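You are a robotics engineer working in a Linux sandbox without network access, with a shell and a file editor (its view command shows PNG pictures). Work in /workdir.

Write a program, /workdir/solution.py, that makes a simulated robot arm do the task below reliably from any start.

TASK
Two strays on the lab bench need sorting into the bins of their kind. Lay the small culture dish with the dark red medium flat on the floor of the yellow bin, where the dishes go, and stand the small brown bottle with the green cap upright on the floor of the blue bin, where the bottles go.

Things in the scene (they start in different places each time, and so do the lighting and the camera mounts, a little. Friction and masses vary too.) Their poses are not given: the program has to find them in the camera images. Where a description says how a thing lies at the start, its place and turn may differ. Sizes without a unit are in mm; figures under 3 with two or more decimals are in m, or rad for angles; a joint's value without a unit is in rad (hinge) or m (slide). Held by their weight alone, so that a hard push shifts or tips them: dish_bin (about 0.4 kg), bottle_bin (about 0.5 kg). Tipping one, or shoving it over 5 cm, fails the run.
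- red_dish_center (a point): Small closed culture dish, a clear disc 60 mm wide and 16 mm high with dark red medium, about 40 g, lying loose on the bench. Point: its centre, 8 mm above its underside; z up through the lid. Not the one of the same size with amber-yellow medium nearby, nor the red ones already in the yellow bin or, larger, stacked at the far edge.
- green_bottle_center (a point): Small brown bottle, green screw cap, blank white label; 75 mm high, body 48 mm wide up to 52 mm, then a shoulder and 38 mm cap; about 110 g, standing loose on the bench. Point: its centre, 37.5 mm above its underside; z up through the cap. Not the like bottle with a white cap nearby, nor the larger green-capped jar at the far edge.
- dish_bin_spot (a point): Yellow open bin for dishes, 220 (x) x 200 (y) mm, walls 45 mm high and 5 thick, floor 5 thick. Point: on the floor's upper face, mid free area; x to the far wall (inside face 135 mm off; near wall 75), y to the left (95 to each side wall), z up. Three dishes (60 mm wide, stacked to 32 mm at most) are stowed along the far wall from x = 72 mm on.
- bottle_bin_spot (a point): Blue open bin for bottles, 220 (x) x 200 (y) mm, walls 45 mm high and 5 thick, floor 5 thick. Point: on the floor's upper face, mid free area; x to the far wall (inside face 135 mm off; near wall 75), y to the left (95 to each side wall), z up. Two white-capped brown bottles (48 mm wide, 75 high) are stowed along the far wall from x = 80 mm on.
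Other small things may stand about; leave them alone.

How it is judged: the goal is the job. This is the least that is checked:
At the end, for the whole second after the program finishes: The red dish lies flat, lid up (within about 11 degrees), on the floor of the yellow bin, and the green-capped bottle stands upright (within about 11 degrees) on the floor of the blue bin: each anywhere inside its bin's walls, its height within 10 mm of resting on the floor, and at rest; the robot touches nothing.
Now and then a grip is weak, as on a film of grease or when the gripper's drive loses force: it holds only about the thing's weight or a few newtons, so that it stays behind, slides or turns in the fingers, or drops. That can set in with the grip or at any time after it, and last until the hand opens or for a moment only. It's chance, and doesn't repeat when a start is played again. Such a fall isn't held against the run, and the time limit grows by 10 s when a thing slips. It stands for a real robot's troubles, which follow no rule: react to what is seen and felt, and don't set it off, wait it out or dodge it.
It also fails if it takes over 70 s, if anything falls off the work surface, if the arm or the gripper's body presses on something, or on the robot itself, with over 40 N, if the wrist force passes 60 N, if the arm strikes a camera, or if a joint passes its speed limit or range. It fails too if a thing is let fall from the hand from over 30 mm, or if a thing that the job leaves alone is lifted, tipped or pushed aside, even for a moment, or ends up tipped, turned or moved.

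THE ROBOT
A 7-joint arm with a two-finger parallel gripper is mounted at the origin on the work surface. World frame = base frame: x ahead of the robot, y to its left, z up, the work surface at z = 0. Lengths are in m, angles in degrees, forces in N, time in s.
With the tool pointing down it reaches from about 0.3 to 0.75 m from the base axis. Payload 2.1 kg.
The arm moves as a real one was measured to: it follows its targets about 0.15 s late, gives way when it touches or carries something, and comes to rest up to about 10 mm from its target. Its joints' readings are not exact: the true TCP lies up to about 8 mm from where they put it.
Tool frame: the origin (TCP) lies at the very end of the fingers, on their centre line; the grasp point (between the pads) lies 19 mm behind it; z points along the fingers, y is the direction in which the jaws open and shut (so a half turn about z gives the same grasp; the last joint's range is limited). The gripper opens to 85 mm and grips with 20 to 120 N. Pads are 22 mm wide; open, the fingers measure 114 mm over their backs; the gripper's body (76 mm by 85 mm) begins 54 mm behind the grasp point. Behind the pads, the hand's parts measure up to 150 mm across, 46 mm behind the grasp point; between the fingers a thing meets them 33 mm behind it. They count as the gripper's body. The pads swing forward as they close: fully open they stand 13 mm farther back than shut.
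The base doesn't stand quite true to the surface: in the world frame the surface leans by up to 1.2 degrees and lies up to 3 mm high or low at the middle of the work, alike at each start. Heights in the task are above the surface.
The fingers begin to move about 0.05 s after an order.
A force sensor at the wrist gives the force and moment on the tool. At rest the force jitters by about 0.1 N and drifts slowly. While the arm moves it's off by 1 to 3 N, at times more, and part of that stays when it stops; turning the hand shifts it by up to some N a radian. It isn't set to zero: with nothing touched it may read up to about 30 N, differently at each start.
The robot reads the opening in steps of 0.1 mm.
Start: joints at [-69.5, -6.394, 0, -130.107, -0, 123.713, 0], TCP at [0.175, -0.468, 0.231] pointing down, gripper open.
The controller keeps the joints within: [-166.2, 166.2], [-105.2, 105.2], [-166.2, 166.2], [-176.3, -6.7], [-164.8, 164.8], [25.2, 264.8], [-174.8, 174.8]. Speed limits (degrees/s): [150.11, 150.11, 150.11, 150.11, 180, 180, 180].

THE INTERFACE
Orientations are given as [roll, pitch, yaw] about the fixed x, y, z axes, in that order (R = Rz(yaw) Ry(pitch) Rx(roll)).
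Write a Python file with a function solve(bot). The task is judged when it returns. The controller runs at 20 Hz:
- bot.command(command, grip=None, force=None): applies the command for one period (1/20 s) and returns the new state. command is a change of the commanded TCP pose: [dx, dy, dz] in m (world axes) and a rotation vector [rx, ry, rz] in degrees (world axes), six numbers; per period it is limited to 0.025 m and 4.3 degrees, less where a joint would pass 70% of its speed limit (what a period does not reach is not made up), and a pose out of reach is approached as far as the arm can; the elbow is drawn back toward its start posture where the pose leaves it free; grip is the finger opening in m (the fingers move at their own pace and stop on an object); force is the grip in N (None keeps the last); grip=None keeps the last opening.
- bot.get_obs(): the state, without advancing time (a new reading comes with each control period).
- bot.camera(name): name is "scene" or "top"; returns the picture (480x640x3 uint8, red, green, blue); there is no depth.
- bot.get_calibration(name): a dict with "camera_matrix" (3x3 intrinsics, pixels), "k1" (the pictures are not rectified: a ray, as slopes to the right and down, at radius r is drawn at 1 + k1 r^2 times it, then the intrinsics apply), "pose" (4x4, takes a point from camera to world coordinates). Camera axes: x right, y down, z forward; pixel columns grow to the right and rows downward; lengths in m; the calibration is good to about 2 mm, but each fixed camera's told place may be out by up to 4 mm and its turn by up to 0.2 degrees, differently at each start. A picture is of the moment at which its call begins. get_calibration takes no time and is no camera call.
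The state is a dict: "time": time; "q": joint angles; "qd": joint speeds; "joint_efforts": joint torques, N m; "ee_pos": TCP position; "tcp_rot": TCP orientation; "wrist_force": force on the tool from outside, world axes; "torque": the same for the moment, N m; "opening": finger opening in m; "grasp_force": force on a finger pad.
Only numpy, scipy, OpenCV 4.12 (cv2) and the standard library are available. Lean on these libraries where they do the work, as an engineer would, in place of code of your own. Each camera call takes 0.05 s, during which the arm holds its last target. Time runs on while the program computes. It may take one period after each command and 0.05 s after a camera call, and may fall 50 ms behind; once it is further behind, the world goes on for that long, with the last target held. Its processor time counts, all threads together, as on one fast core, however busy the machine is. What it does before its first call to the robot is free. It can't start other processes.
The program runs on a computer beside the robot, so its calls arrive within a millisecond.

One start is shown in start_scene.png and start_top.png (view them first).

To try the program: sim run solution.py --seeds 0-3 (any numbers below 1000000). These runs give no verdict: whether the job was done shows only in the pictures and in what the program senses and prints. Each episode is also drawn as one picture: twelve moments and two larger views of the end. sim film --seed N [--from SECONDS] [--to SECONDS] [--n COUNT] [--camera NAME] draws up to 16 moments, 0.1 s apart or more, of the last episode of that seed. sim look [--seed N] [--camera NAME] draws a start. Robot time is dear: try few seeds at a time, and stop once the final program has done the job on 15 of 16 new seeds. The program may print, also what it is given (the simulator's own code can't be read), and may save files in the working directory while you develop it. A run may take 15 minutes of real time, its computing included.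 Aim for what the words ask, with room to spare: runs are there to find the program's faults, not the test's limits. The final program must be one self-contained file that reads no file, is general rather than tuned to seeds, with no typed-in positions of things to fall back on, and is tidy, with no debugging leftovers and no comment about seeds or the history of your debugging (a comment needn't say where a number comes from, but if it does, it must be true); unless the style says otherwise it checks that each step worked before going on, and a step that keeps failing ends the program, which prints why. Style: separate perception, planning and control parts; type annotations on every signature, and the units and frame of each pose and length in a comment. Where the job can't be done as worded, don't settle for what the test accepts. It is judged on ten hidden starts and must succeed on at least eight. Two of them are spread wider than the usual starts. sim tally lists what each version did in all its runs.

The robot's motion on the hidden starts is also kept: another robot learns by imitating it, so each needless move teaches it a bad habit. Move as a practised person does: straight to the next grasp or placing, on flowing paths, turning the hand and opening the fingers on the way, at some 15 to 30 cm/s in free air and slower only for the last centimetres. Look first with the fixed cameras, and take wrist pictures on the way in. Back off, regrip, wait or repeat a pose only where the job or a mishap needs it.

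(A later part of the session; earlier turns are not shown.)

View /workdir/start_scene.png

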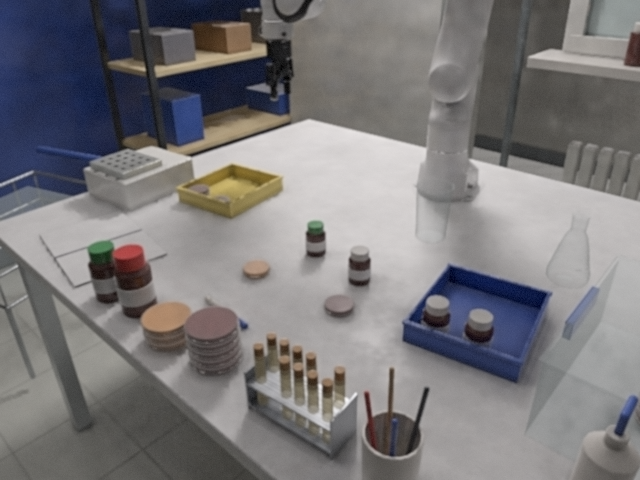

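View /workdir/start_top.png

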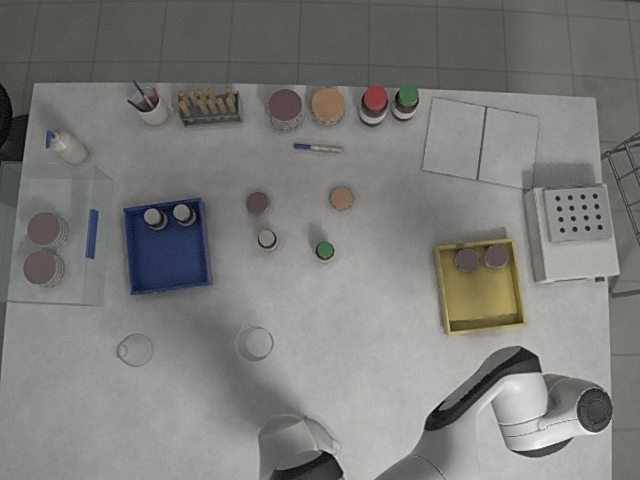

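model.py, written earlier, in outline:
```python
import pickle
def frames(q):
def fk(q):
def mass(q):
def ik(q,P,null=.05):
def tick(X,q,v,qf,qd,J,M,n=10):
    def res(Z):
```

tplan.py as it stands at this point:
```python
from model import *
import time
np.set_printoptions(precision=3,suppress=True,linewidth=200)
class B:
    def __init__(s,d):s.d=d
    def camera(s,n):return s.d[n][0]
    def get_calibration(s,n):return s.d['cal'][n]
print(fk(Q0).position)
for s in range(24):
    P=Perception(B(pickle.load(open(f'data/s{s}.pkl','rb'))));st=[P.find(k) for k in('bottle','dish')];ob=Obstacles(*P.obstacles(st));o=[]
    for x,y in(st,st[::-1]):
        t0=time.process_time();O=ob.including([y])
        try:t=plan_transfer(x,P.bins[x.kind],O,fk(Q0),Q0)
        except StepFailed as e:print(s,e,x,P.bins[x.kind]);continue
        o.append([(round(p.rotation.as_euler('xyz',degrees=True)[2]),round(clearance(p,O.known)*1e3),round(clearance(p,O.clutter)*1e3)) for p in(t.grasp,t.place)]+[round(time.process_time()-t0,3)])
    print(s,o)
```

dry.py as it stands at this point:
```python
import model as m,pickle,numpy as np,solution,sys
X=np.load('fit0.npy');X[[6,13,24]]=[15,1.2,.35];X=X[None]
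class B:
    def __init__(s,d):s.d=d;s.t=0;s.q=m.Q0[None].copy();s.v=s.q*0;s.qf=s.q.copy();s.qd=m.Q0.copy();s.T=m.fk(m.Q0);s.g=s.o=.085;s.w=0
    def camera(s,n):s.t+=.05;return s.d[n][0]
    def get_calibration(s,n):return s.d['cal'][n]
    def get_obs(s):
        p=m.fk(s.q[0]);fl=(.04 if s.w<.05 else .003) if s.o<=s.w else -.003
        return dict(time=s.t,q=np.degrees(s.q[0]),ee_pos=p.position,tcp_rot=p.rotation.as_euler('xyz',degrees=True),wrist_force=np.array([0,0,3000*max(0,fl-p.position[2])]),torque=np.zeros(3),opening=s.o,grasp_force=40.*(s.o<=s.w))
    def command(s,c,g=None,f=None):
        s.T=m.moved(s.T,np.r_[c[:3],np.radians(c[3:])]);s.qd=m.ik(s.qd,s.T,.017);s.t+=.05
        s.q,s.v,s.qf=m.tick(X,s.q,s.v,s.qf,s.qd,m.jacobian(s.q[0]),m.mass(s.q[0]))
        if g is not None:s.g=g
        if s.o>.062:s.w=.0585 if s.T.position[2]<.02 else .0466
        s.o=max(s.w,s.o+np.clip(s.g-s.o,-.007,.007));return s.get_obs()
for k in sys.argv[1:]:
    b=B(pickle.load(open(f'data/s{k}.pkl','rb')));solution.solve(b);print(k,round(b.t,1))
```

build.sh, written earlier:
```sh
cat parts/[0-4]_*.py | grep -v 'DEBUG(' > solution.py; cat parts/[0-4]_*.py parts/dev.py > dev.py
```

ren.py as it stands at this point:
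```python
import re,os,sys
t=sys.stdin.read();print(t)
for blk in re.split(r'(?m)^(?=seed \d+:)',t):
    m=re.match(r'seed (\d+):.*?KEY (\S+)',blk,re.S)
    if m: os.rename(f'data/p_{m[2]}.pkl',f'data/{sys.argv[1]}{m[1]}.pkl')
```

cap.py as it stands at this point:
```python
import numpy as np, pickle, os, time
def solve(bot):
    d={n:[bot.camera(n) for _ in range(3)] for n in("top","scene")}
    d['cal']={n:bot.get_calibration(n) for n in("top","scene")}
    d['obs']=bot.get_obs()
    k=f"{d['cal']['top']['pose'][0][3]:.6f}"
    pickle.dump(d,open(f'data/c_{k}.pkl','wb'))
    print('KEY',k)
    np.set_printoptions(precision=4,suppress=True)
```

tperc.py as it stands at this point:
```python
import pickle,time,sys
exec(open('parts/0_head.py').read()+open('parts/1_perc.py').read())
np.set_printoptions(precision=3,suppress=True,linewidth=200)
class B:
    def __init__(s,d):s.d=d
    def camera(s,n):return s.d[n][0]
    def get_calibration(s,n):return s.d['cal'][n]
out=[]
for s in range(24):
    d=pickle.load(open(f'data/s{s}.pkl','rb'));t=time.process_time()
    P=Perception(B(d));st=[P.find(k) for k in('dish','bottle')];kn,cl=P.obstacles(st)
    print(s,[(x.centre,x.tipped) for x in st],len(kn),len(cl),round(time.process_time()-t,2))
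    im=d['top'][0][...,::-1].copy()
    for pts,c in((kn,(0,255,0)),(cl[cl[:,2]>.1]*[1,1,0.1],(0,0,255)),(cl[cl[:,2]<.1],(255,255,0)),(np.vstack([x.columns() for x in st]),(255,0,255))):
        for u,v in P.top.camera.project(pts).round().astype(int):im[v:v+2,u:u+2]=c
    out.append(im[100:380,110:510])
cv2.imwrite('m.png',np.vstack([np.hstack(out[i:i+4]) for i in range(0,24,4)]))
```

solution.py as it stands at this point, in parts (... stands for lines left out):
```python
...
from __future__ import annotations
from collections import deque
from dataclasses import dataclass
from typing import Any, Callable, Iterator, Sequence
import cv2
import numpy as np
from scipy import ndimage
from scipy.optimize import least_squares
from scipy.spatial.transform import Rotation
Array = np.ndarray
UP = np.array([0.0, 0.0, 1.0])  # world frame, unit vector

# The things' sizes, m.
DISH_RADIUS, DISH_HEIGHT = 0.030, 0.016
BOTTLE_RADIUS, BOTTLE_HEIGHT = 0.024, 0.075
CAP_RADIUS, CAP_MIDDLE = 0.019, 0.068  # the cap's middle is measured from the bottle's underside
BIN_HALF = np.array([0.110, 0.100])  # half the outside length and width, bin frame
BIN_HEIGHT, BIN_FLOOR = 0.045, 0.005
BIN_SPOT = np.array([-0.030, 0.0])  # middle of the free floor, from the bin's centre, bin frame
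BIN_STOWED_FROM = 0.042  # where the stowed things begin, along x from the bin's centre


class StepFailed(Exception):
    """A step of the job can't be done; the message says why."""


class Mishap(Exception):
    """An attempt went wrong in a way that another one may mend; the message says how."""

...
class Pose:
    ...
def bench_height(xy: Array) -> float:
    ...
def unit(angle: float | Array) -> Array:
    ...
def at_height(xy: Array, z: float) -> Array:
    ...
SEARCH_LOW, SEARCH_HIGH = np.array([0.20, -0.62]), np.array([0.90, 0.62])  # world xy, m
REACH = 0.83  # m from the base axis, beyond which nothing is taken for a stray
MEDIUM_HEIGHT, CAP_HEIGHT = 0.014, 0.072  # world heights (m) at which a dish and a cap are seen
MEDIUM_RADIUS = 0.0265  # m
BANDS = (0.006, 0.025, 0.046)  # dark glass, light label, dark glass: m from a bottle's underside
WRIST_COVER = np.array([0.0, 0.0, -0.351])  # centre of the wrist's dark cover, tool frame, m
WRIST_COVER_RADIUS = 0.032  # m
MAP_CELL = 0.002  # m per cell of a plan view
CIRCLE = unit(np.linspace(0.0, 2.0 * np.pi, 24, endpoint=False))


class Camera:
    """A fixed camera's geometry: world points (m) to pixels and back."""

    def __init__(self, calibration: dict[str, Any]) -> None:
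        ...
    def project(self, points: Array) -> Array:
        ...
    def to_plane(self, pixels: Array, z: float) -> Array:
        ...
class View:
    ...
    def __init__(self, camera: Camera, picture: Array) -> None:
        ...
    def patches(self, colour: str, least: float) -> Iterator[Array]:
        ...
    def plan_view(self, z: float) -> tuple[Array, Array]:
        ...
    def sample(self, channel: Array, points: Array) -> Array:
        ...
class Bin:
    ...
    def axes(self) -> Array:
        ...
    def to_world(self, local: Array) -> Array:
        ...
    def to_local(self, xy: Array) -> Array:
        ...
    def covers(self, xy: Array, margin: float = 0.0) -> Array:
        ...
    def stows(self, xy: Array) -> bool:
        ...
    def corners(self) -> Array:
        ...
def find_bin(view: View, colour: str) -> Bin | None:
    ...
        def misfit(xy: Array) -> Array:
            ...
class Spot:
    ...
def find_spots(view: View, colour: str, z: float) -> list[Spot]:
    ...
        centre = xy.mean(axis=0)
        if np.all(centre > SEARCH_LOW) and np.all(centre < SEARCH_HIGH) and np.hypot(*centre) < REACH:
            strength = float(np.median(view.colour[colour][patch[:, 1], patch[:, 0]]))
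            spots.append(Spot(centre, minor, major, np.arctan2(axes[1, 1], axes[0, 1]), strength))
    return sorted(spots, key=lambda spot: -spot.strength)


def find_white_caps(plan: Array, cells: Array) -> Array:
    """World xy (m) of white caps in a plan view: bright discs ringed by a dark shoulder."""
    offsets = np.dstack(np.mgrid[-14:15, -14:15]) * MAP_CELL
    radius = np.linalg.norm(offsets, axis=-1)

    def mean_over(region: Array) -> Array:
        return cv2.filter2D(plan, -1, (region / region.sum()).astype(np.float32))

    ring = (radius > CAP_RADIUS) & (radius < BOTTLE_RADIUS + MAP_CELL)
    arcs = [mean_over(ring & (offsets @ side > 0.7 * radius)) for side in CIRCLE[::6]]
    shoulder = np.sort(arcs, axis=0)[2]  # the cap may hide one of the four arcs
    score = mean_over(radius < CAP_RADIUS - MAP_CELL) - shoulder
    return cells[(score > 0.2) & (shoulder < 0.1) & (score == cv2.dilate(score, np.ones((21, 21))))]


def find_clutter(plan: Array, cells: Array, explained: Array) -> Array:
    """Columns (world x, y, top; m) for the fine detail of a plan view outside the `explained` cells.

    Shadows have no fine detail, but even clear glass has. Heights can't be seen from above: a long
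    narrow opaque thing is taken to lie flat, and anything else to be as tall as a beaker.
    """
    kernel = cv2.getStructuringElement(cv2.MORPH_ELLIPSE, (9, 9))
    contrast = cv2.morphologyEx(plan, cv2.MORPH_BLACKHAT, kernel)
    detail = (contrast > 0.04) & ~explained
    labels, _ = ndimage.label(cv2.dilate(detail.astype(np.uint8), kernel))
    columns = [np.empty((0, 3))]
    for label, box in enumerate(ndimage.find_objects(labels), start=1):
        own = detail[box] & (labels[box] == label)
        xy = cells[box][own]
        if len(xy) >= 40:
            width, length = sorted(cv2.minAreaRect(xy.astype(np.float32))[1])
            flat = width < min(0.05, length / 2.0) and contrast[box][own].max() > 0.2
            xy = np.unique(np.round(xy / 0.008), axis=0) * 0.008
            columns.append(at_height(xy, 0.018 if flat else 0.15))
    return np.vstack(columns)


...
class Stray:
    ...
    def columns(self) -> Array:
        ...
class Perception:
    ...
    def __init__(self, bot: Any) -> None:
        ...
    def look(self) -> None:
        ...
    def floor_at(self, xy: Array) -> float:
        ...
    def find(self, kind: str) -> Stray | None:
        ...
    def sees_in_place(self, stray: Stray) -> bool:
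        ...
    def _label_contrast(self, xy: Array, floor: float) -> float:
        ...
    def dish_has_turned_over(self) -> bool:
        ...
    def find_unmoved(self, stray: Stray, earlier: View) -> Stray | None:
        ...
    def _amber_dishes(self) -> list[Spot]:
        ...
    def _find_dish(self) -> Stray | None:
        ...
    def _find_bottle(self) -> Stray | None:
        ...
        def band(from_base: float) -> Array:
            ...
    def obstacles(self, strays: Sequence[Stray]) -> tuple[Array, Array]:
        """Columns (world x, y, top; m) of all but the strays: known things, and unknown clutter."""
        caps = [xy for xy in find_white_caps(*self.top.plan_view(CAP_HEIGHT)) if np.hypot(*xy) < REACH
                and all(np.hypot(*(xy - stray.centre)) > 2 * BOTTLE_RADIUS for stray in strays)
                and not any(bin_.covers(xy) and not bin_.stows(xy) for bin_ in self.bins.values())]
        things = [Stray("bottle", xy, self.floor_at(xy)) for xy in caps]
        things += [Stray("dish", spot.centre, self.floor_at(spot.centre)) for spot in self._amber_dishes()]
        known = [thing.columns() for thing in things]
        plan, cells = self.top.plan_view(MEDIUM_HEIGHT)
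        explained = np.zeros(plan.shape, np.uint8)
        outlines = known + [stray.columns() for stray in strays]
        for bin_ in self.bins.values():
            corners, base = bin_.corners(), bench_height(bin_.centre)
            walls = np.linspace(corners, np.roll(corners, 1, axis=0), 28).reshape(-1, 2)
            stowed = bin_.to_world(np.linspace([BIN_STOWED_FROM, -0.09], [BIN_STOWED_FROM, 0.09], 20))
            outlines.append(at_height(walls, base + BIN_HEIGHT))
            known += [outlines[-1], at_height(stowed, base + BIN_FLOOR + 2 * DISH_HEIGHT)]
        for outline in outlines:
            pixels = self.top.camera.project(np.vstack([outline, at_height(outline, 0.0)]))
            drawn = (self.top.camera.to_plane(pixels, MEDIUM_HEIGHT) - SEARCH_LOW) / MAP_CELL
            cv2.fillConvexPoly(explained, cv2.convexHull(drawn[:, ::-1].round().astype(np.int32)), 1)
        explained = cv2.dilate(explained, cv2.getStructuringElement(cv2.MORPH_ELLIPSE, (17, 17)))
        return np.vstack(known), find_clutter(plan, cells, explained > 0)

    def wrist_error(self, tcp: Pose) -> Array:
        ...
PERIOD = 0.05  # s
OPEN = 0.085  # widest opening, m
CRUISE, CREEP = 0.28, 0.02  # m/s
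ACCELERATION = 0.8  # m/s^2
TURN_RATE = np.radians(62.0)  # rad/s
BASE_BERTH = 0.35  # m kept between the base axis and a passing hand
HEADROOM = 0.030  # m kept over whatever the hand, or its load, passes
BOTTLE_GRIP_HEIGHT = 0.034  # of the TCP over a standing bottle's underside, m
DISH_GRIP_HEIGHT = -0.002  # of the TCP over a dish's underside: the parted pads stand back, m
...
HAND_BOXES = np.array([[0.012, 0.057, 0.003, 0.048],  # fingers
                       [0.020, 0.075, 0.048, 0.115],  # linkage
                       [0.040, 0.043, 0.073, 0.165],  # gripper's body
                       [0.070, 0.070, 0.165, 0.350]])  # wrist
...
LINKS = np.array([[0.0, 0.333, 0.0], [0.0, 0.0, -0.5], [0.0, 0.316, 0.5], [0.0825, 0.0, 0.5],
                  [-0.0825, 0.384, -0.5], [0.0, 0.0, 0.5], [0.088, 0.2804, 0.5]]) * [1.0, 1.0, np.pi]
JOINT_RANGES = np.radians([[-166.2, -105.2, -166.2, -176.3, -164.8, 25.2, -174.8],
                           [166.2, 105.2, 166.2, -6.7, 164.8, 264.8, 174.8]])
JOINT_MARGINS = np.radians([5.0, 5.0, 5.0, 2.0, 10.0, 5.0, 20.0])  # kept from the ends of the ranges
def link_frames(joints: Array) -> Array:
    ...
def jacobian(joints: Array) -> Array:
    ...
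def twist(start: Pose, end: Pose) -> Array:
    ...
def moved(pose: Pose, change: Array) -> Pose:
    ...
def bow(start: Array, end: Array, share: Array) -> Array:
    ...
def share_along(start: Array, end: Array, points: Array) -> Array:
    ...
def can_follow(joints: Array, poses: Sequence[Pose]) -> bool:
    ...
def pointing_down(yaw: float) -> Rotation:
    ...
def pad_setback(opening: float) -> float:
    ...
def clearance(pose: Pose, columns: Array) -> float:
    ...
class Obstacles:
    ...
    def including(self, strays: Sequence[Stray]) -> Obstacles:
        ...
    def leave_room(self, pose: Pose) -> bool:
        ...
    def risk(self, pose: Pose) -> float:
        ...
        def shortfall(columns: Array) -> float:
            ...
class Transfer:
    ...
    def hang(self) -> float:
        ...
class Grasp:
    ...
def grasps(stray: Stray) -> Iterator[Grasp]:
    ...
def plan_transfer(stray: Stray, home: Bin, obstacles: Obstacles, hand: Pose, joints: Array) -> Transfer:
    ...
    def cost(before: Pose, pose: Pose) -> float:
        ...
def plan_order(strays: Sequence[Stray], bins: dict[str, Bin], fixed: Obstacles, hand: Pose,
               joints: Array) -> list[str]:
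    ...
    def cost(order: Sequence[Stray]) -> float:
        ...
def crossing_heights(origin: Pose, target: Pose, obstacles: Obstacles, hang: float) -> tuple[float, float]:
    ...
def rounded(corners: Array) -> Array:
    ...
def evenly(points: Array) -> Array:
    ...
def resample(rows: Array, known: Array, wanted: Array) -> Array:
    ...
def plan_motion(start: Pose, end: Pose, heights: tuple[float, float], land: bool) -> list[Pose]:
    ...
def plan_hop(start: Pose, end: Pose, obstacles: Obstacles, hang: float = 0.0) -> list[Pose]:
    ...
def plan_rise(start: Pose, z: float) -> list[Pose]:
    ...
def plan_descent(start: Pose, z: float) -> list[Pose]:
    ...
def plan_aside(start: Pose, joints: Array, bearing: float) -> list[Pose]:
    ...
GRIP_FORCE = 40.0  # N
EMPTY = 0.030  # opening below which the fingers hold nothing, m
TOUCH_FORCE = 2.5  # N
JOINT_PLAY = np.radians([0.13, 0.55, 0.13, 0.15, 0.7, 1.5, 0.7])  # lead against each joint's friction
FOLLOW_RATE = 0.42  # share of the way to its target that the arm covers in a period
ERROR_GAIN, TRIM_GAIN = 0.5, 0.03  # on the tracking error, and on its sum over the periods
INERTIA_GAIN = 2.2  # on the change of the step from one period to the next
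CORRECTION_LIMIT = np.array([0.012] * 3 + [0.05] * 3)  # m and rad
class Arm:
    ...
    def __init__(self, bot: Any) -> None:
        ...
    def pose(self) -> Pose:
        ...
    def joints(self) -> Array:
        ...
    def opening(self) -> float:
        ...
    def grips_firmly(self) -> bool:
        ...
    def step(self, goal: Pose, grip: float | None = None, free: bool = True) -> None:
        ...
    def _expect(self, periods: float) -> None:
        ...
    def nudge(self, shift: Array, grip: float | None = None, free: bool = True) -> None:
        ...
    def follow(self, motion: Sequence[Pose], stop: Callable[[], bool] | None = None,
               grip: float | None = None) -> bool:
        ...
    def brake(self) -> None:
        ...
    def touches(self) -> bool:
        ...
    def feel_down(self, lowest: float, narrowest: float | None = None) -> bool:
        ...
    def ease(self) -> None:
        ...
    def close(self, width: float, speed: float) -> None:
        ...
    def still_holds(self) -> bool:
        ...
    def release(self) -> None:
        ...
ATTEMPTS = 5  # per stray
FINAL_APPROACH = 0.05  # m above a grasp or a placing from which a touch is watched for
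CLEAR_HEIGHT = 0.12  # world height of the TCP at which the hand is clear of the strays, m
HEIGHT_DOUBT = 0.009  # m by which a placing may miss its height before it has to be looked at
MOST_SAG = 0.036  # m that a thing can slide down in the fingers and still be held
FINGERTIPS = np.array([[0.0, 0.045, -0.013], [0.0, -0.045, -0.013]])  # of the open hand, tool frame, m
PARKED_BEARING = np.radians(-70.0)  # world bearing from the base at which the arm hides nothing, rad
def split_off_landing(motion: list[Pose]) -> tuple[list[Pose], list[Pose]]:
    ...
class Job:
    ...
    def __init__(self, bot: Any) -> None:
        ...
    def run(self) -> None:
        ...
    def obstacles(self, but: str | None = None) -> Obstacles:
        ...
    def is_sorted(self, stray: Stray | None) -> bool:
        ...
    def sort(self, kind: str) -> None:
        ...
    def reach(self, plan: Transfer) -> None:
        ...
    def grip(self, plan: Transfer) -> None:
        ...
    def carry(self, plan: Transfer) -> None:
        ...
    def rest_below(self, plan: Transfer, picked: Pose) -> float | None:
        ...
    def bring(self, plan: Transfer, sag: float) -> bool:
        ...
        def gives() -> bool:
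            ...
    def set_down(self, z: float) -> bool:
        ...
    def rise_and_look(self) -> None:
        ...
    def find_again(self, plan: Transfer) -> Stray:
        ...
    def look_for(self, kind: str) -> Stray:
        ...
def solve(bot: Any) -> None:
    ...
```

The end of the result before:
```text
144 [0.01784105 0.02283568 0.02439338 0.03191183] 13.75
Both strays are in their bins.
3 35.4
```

```bash
cd /workdir; sim run solution.py --seeds 1000-1007 | tee f1.log | grep -v 'printed\|drawn'
cat > ends.py <<'E'
import re,sys,cv2,subprocess,numpy as np
R=[]
for s,f in re.findall(r'seed (\d+) drawn, picture: (\S+)',open(sys.argv[1]).read()):
    st=subprocess.run(['sim','look','--seed',s,'--camera','top'],capture_output=True,text=True).stdout.split()[-1]
    a=cv2.resize(cv2.imread(st),(600,450),interpolation=cv2.INTER_AREA);e=cv2.imread(f)[675:]
    r=np.hstack([a[70:350,70:540],e[70:350,70:540],e[110:390,660:1160]]);cv2.putText(r,s,(5,20),0,.7,(0,0,255),2);R.append(r)
cv2.imwrite('m.png',np.vstack(R[:4]));cv2.imwrite('m2.png',np.vstack(R[4:]))
E
python3 ends.py f1.log
```

View /workdir/m.png

View /workdir/m2.png

```text
seed 1000: ran (15.43 s, 0.23 s of it while the program computed)
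  peaks (forces smoothed over 0.04 s; joint_speed as a share of its limit): {'wrist_N': 20.94, 'joint_speed': 0.3}
    Both strays are in their bins.
seed 1001: ran (15.39 s, 0.14 s of it while the program computed)
  peaks (forces smoothed over 0.04 s; joint_speed as a share of its limit): {'wrist_N': 11.54, 'joint_speed': 0.34}
    Both strays are in their bins.
seed 1002: ran (19.38 s, 0.23 s of it while the program computed)
  peaks (forces smoothed over 0.04 s; joint_speed as a share of its limit): {'wrist_N': 15.93, 'joint_speed': 0.4}
    The dish: it slipped out of the fingers.
    Both strays are in their bins.
seed 1003: ran (16.35 s, 0.15 s of it while the program computed)
  peaks (forces smoothed over 0.04 s; joint_speed as a share of its limit): {'wrist_N': 14.75, 'joint_speed': 0.34}
    Both strays are in their bins.
seed 1004: ran (1.55 s, 0.15 s of it while the program computed)
  peaks (forces smoothed over 0.04 s; joint_speed as a share of its limit): {'wrist_N': 0.06, 'joint_speed': 0.0}
    Stopped: the dish lies where the arm can't take it.
seed 1005: ran (16.06 s, 0.21 s of it while the program computed)
  peaks (forces smoothed over 0.04 s; joint_speed as a share of its limit): {'wrist_N': 13.64, 'joint_speed': 0.34}
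    Both strays are in their bins.
seed 1006: ran (14.89 s, 0.19 s of it while the program computed)
  peaks (forces smoothed over 0.04 s; joint_speed as a share of its limit): {'wrist_N': 14.87, 'joint_speed': 0.53}
    Both strays are in their bins.
seed 1007: ran (15.07 s, 0.22 s of it while the program computed)
  peaks (forces smoothed over 0.04 s; joint_speed as a share of its limit): {'wrist_N': 12.74, 'joint_speed': 0.3}
    Both strays are in their bins.
8 run
```

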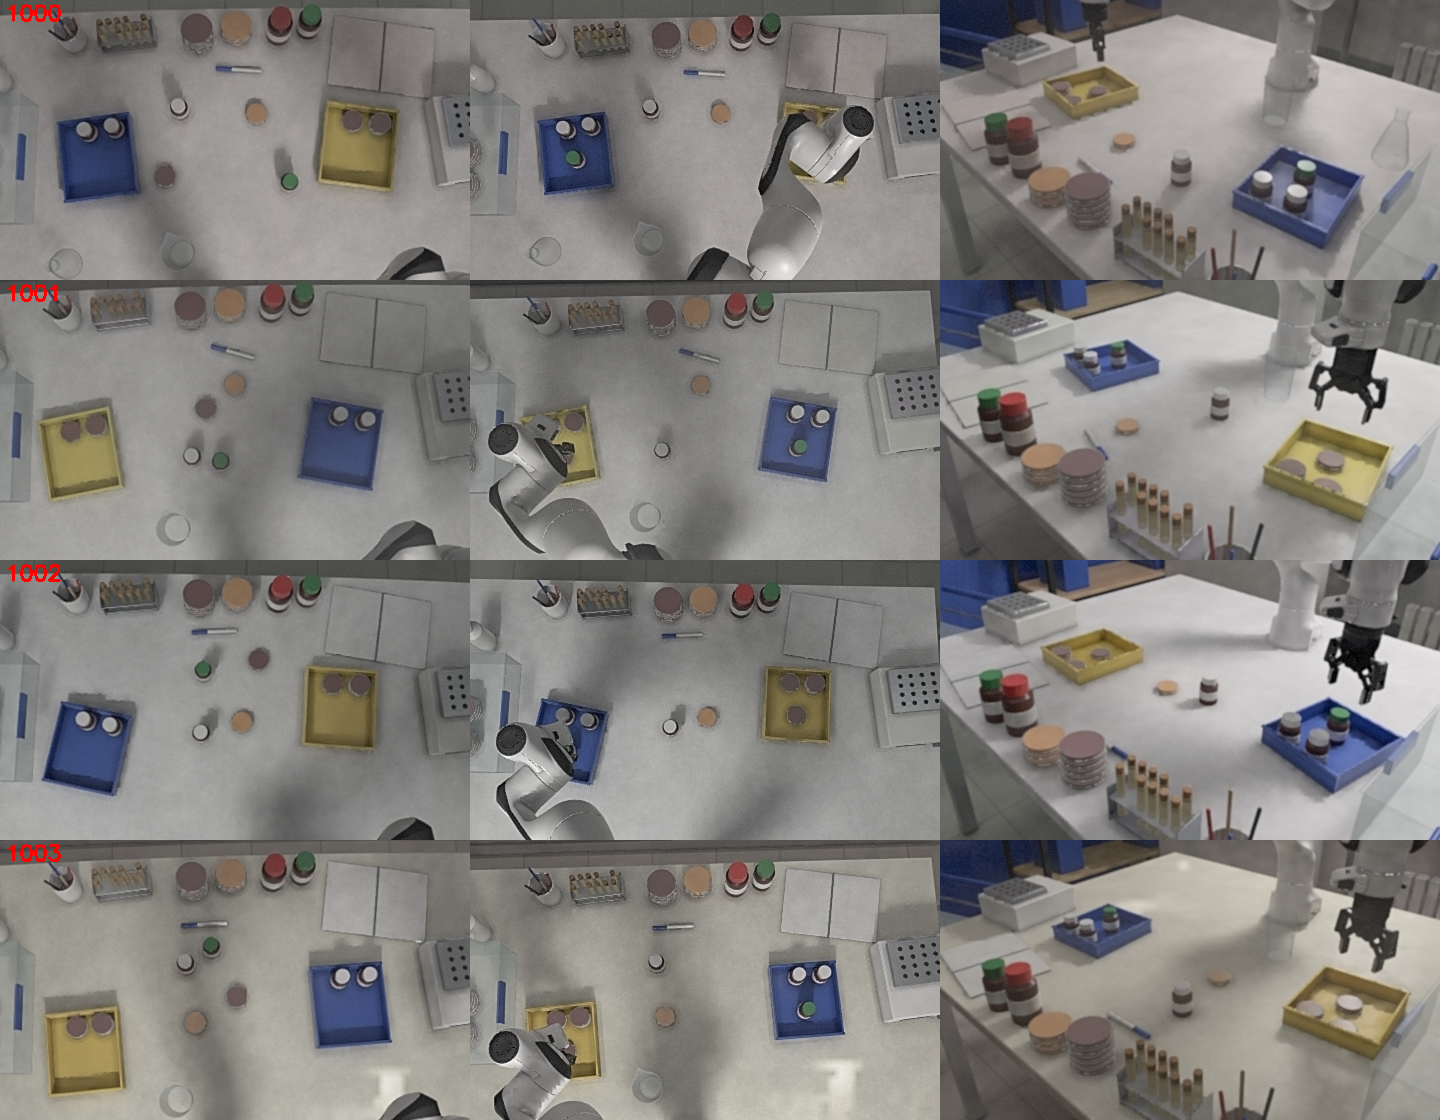

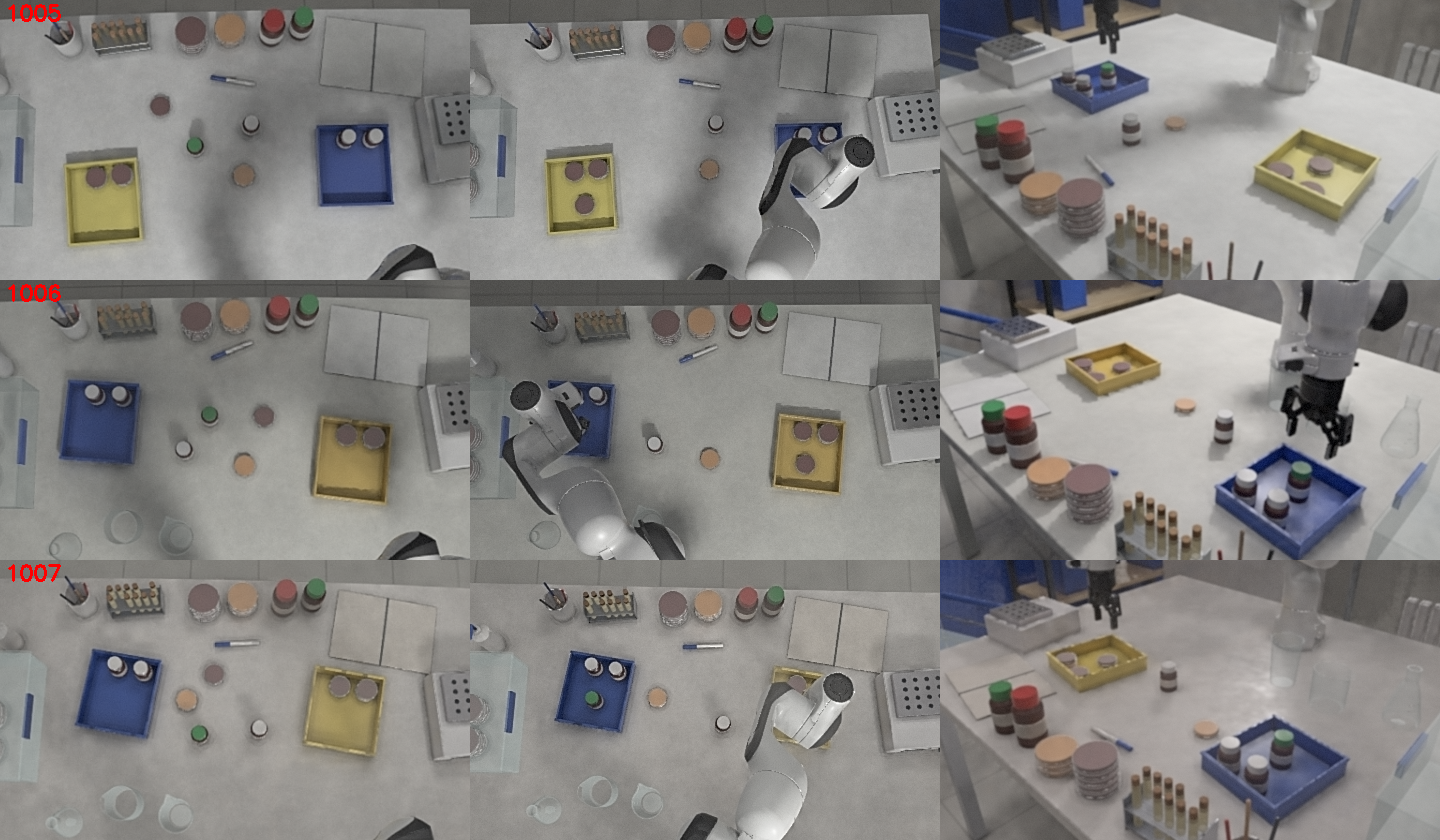

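```bash
cd /workdir; cat > grab.sh <<'E'
sim run cap.py --seeds $1 > cap.log; python3 - <<'F'
import re,os
for s,k in re.findall(r'seed (\d+):.*?KEY (\S+)',open('cap.log').read(),re.S): os.rename(f'data/c_{k}.pkl',f'data/s{s}.pkl')
F
E
sh grab.sh 1004; sed -i 's/for s in range(24):/for s in sys.argv[1:]:/; $d' tperc.py; echo "cv2.imwrite('m.png',cv2.resize(np.vstack([np.hstack(out[i:i+4]) for i in range(0,len(out),4)]),None,fx=3 if len(out)<2 else 1,fy=3 if len(out)<2 else 1))" >> tperc.py; python3 tperc.py 1004; cp $(sim film --seed 1002 --from 3.5 --to 8 --n 12 | grep -o '/workdir\S*png') m2.png
```

View /workdir/m.png

View /workdir/m2.png

```text
1004 [(array([ 0.553, -0.029]), None), (array([0.503, 0.069]), None)] 408 1340 0.17
```

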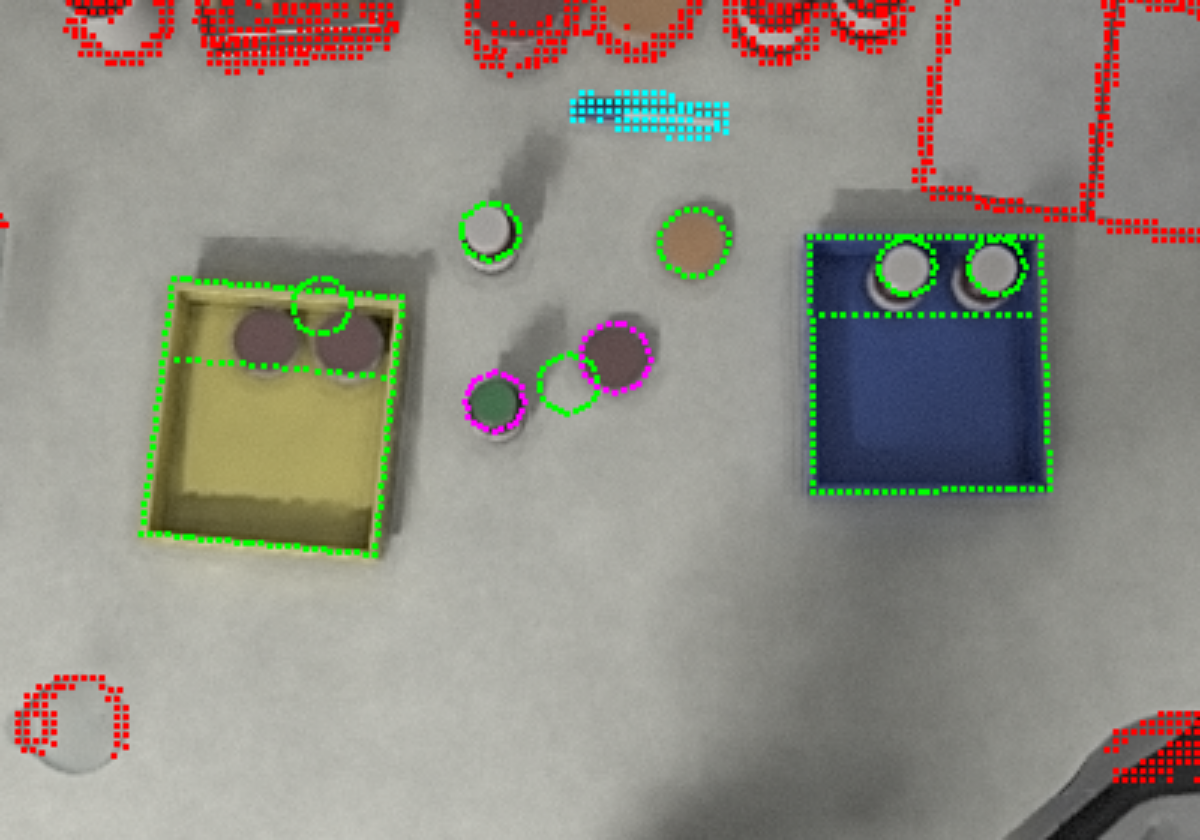

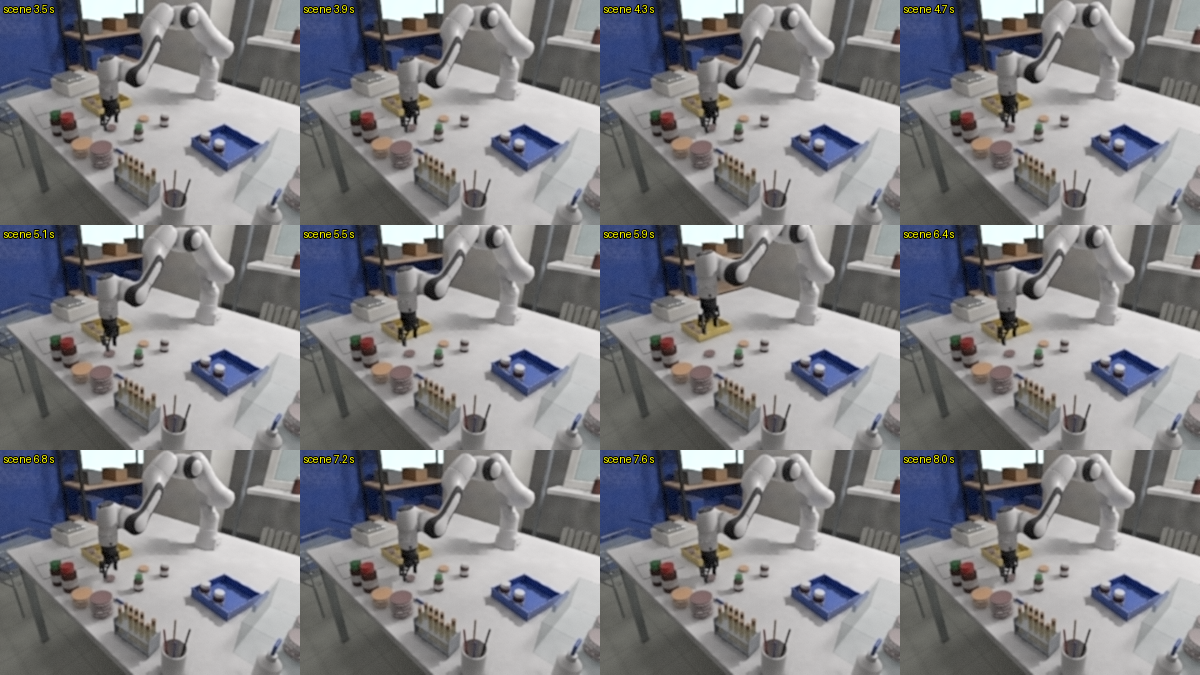

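```bash
cd /workdir; cat > tcap.py <<'E'
from model import *
class B:
    def __init__(s,d):s.d=d
    def camera(s,n):return s.d[n][0]
    def get_calibration(s,n):return s.d['cal'][n]
for s in [*range(24),1004]:
    P=Perception(B(pickle.load(open(f'data/s{s}.pkl','rb'))));plan,cells=P.top.plan_view(CAP_HEIGHT);g=P.find('bottle')
    off=np.dstack(np.mgrid[-14:15,-14:15])*MAP_CELL;r=np.linalg.norm(off,axis=-1)
    bh=cv2.morphologyEx(plan,cv2.MORPH_BLACKHAT,cv2.getStructuringElement(2,(9,9)))
    mo=lambda im,m:cv2.filter2D(im,-1,(m/m.sum()).astype(np.float32))
    ring=(r>.018)&(r<.026)
    A=[ring&(off@d>.7*r) for d in CIRCLE[::6]]
    sc=np.sort([mo(bh,a) for a in A],axis=0)[1]-mo(bh,r<.014)
    old=mo(plan,r<.017)-np.sort([mo(plan,a) for a in A],axis=0)[2]
    m=(sc>.05)&(sc==cv2.dilate(sc,np.ones((21,21))))
    L=[(round(float(v),2),round(float(o),2),'B' if any(b.covers(c) for b in P.bins.values()) else '') for v,o,c in zip(sc[m],old[m],cells[m]) if c[0]>.3 and np.hypot(*c)<.83 and abs(c[1])<.55 and np.hypot(*(c-g.centre))>.03]
    print(s,sorted([l[:2] for l in L if not l[2]])[::-1][:3],'| bin',sorted([l[:2] for l in L if l[2]])[::-1][:4],[(a.centre.round(3),round(a.minor,3),round(a.major,3)) for a in P._amber_dishes()][1:])
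E
python3 tcap.py
```

```text
0 [(0.32, 0.48), (0.16, 0.1), (0.09, 0.06)] | bin [(0.39, 0.44), (0.39, 0.41), (0.14, -0.04), (0.13, 0.06)] []
1 [(0.19, 0.23), (0.09, 0.06), (0.09, 0.05)] | bin [(0.23, 0.75), (0.23, 0.52), (0.12, -0.08), (0.11, 0.02)] []
2 [(0.2, 0.29), (0.08, 0.02), (0.06, 0.11)] | bin [(0.4, 0.43), (0.36, 0.59), (0.16, -0.01), (0.13, -0.12)] []
3 [(0.28, 0.35), (0.1, 0.09), (0.07, 0.07)] | bin [(0.37, 0.44), (0.34, 0.48), (0.15, 0.09), (0.09, 0.06)] []
4 [(0.34, 0.46), (0.08, 0.14), (0.06, 0.07)] | bin [(0.34, 0.59), (0.34, 0.53), (0.15, -0.01), (0.14, 0.02)] []
5 [(0.19, 0.22), (0.07, 0.05)] | bin [(0.22, 0.36), (0.21, 0.35), (0.09, -0.13), (0.07, -0.27)] []
6 [(0.25, 0.27), (0.07, 0.06), (0.06, 0.05)] | bin [(0.2, 0.57), (0.16, 0.63), (0.11, -0.02), (0.08, 0.09)] []
7 [(0.34, 0.41), (0.18, 0.15), (0.13, 0.11)] | bin [(0.32, 0.64), (0.23, 0.55), (0.15, 0.02), (0.1, -0.02)] []
8 [(0.28, 0.33), (0.07, 0.04), (0.05, 0.03)] | bin [(0.38, 0.44), (0.36, 0.32), (0.13, -0.17), (0.11, 0.05)] []
9 [(0.26, 0.42), (0.08, 0.04), (0.08, 0.02)] | bin [(0.32, 0.21), (0.29, 0.35), (0.1, -0.03), (0.06, 0.1)] []
10 [(0.31, 0.38), (0.07, 0.04)] | bin [(0.34, 0.42), (0.29, 0.55), (0.16, 0.15), (0.12, -0.0)] []
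11 [(0.17, 0.39), (0.09, 0.04), (0.08, 0.05)] | bin [(0.43, 0.54), (0.33, 0.35), (0.24, 0.18), (0.09, -0.02)] []
12 [(0.2, 0.23), (0.07, 0.05), (0.06, 0.06)] | bin [(0.19, 0.43), (0.11, 0.56), (0.07, -0.02), (0.05, -0.14)] []
13 [(0.2, 0.23), (0.06, 0.02), (0.05, 0.05)] | bin [(0.22, 0.32), (0.17, 0.4), (0.07, 0.07), (0.07, -0.05)] []
14 [(0.31, 0.43), (0.08, 0.06), (0.07, 0.06)] | bin [(0.32, 0.29), (0.26, 0.36), (0.12, -0.05), (0.07, 0.07)] []
15 [(0.19, 0.2), (0.05, 0.05)] | bin [(0.23, 0.23), (0.18, 0.53), (0.08, 0.01), (0.07, -0.11)] []
16 [(0.21, 0.3), (0.07, 0.03), (0.06, 0.03)] | bin [(0.22, 0.32), (0.2, 0.41), (0.13, -0.12), (0.12, -0.06)] []
17 [(0.3, 0.31), (0.07, 0.02), (0.07, 0.02)] | bin [(0.23, 0.28), (0.22, 0.5), (0.15, 0.01), (0.11, -0.02)] []
18 [(0.34, 0.42), (0.11, 0.06), (0.08, 0.07)] | bin [(0.34, 0.51), (0.27, 0.2), (0.2, -0.05), (0.09, 0.04)] []
19 [(0.29, 0.38), (0.06, 0.07), (0.06, 0.05)] | bin [(0.27, 0.35), (0.26, 0.33), (0.12, -0.02), (0.08, -0.02)] []
20 [(0.2, 0.35), (0.08, 0.07), (0.07, 0.17)] | bin [(0.34, 0.51), (0.27, 0.56), (0.1, 0.07), (0.1, -0.24)] []
21 [(0.31, 0.29), (0.08, 0.05), (0.06, -0.11)] | bin [(0.31, 0.38), (0.25, 0.46), (0.1, -0.03), (0.1, -0.08)] []
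22 [(0.35, 0.36), (0.07, 0.06), (0.06, 0.08)] | bin [(0.29, 0.52), (0.28, 0.56), (0.14, -0.08), (0.11, -0.04)] []
23 [(0.25, 0.33), (0.09, 0.02), (0.06, 0.0)] | bin [(0.29, 0.24), (0.28, 0.4), (0.13, 0.0), (0.12, -0.03)] []
1004 [(0.22, 0.23), (0.09, 0.06)] | bin [(0.32, 0.62), (0.26, 0.36), (0.12, -0.11), (0.09, 0.04)] []
```

```bash
cd /workdir; python3 - <<'E'
def sub(s,a,b):
    assert a in s,a
    return s.replace(a,b)
s=open('parts/1_perc.py').read()
a=s.index('def find_white_caps');b=s.index('def find_clutter')
s=s[:a]+'''def find_white_caps(plan: Array, cells: Array) -> Array:
    """World xy (m) of white caps in a plan view: bright discs in the thin dark ring of a shoulder."""
    offsets = np.dstack(np.mgrid[-14:15, -14:15]) * MAP_CELL
    radius = np.linalg.norm(offsets, axis=-1)
    ring = (radius > CAP_RADIUS - MAP_CELL / 2) & (radius < BOTTLE_RADIUS + MAP_CELL)
    regions = [radius < CAP_RADIUS - 2 * MAP_CELL]
    regions += [ring & (offsets @ side > 0.7 * radius) for side in CIRCLE[::6]]

    def ringed(darkness: Array) -> Array:
        """By how much three of the ring's four arcs are darker than the disc; the cap may hide one."""
        disc, *arcs = (cv2.filter2D(darkness, -1, region / region.sum()) for region in regions)
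        return np.sort(arcs, axis=0)[1] - disc

    score = np.minimum(ringed(-plan), ringed(cv2.morphologyEx(plan, cv2.MORPH_BLACKHAT, FINE_DETAIL)))
    return cells[(score > 0.16) & (score == cv2.dilate(score, np.ones((21, 21))))]


'''+s[b:]
s=sub(s,"    kernel = cv2.getStructuringElement(cv2.MORPH_ELLIPSE, (9, 9))\n","").replace(", kernel)",", FINE_DETAIL)")
s=sub(s,"CIRCLE = unit","FINE_DETAIL = cv2.getStructuringElement(cv2.MORPH_ELLIPSE, (9, 9))  # the widest that counts as fine, cells\nCIRCLE = unit")
s=sub(s,"""> 2 * BOTTLE_RADIUS for stray in strays)
                and not any(bin_.covers(xy) and not bin_.stows(xy) for""","""> 2 * DISH_RADIUS for stray in strays)
                and not any(bin_.covers(xy) for""")
s=sub(s,"for bin_ in self.bins.values():\n            corners","for kind, bin_ in self.bins.items():\n            corners")
s=sub(s,"base + BIN_FLOOR + 2 * DISH_HEIGHT","base + BIN_FLOOR + STOWED_HEIGHT[kind]")
s=sub(s,"np.linspace([BIN_STOWED_FROM, -0.09], [BIN_STOWED_FROM, 0.09], 20)","np.mgrid[BIN_STOWED_FROM:0.1:3j, -0.09:0.09:20j].reshape(2, -1).T")
open('parts/1_perc.py','w').write(s)
s=open('parts/0_head.py').read()
s=sub(s,"from the bin's centre\n\n","from the bin's centre\nSTOWED_HEIGHT = {\"dish\": 2 * DISH_HEIGHT, \"bottle\": BOTTLE_HEIGHT}  # above the bin's floor\n\n")
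open('parts/0_head.py','w').write(s)
E
sh build.sh; python3 -m pyflakes solution.py; awk 'length>110' solution.py; python3 tperc.py $(seq 1 23) 1004 >/dev/null; python3 tplan.py | cut -c1-110; python3 dry.py 1004
```

View /workdir/m.png

```text
[ 0.175 -0.468  0.231]
0 [[(-70, 58, 87), (-10, 33, 122), 0.026], [(-90, 30, 116), (-15, 26, 123), 0.024]]
1 [[(-70, 66, 107), (-25, 26, 83), 0.024], [(-70, 55, 163), (-10, 24, 96), 0.024]]
2 [[(-70, 49, 34), (-25, 37, 108), 0.026], [(-60, 25, 127), (-30, 23, 139), 0.024]]
3 [[(-50, 57, 24), (-20, 40, 133), 0.026], [(-70, 26, 120), (-25, 24, 144), 0.026]]
4 [[(-70, 28, 86), (-25, 34, 219), 0.025], [(-80, 39, 28), (-35, 24, 95), 0.027]]
5 [[(-70, 41, 34), (-25, 38, 116), 0.027], [(-70, 85, 117), (-25, 23, 81), 0.025]]
6 [[(-70, 33, 173), (-25, 28, 176), 0.025], [(-70, 36, 104), (-25, 24, 138), 0.026]]
7 [[(-70, 21, 190), (-10, 30, 170), 0.026], [(-110, 16, 112), (-170, 23, 148), 0.025]]
8 [[(-70, 33, 133), (-25, 27, 149), 0.024], [(-70, 41, 204), (-10, 23, 156), 0.022]]
9 [[(10, 53, 21), (10, 43, 145), 0.029], [(-100, 25, 147), (-145, 24, 181), 0.023]]
10 [[(-100, 28, 219), (-160, 40, 181), 0.023], [(0, 17, 175), (0, 23, 195), 0.024]]
11 [[(-80, 31, 146), (-20, 41, 138), 0.046], [(-40, 22, 217), (-40, 25, 180), 0.037]]
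12 [[(-90, 28, 133), (-30, 30, 122), 0.041], [(-70, 74, 102), (-10, 25, 163), 0.042]]
13 [[(-110, 26, 157), (-35, 28, 122), 0.025], [(20, 23, 112), (20, 25, 102), 0.024]]
14 [[(-70, 110, 51), (-10, 33, 116), 0.03], [(-70, 60, 194), (-10, 23, 87), 0.024]]
15 [[(-70, 109, 95), (-25, 28, 101), 0.026], [(-70, 46, 202), (-40, 25, 79), 0.026]]
16 [[(-70, 51, 55), (-10, 29, 144), 0.027], [(-40, 20, 3), (-25, 24, 172), 0.026]]
17 [[(-70, 43, 96), (-10, 36, 52), 0.028], [(-70, 34, 217), (-25, 24, 149), 0.024]]
18 [[(-70, 56, 154), (-10, 38, 91), 0.026], [(-70, 49, 151), (-40, 25, 107), 0.023]]
19 [[(-80, 32, 199), (-20, 27, 137), 0.025], [(-70, 28, 118), (-40, 24, 147), 0.025]]
20 [[(-70, 38, 22), (-10, 24, 166), 0.027], [(-70, 26, 131), (-25, 25, 134), 0.025]]
21 [[(-70, 45, 144), (-25, 35, 233), 0.025], [(-130, 26, 164), (-40, 25, 112), 0.061]]
22 [[(-10, 26, 149), (-10, 29, 131), 0.025], [(-70, 34, 140), (-25, 23, 94), 0.025]]
23 [[(-70, 89, 47), (-25, 33, 159), 0.028], [(-70, 85, 92), (-40, 24, 122), 0.027]]
Both strays are in their bins.
1004 32.1
```

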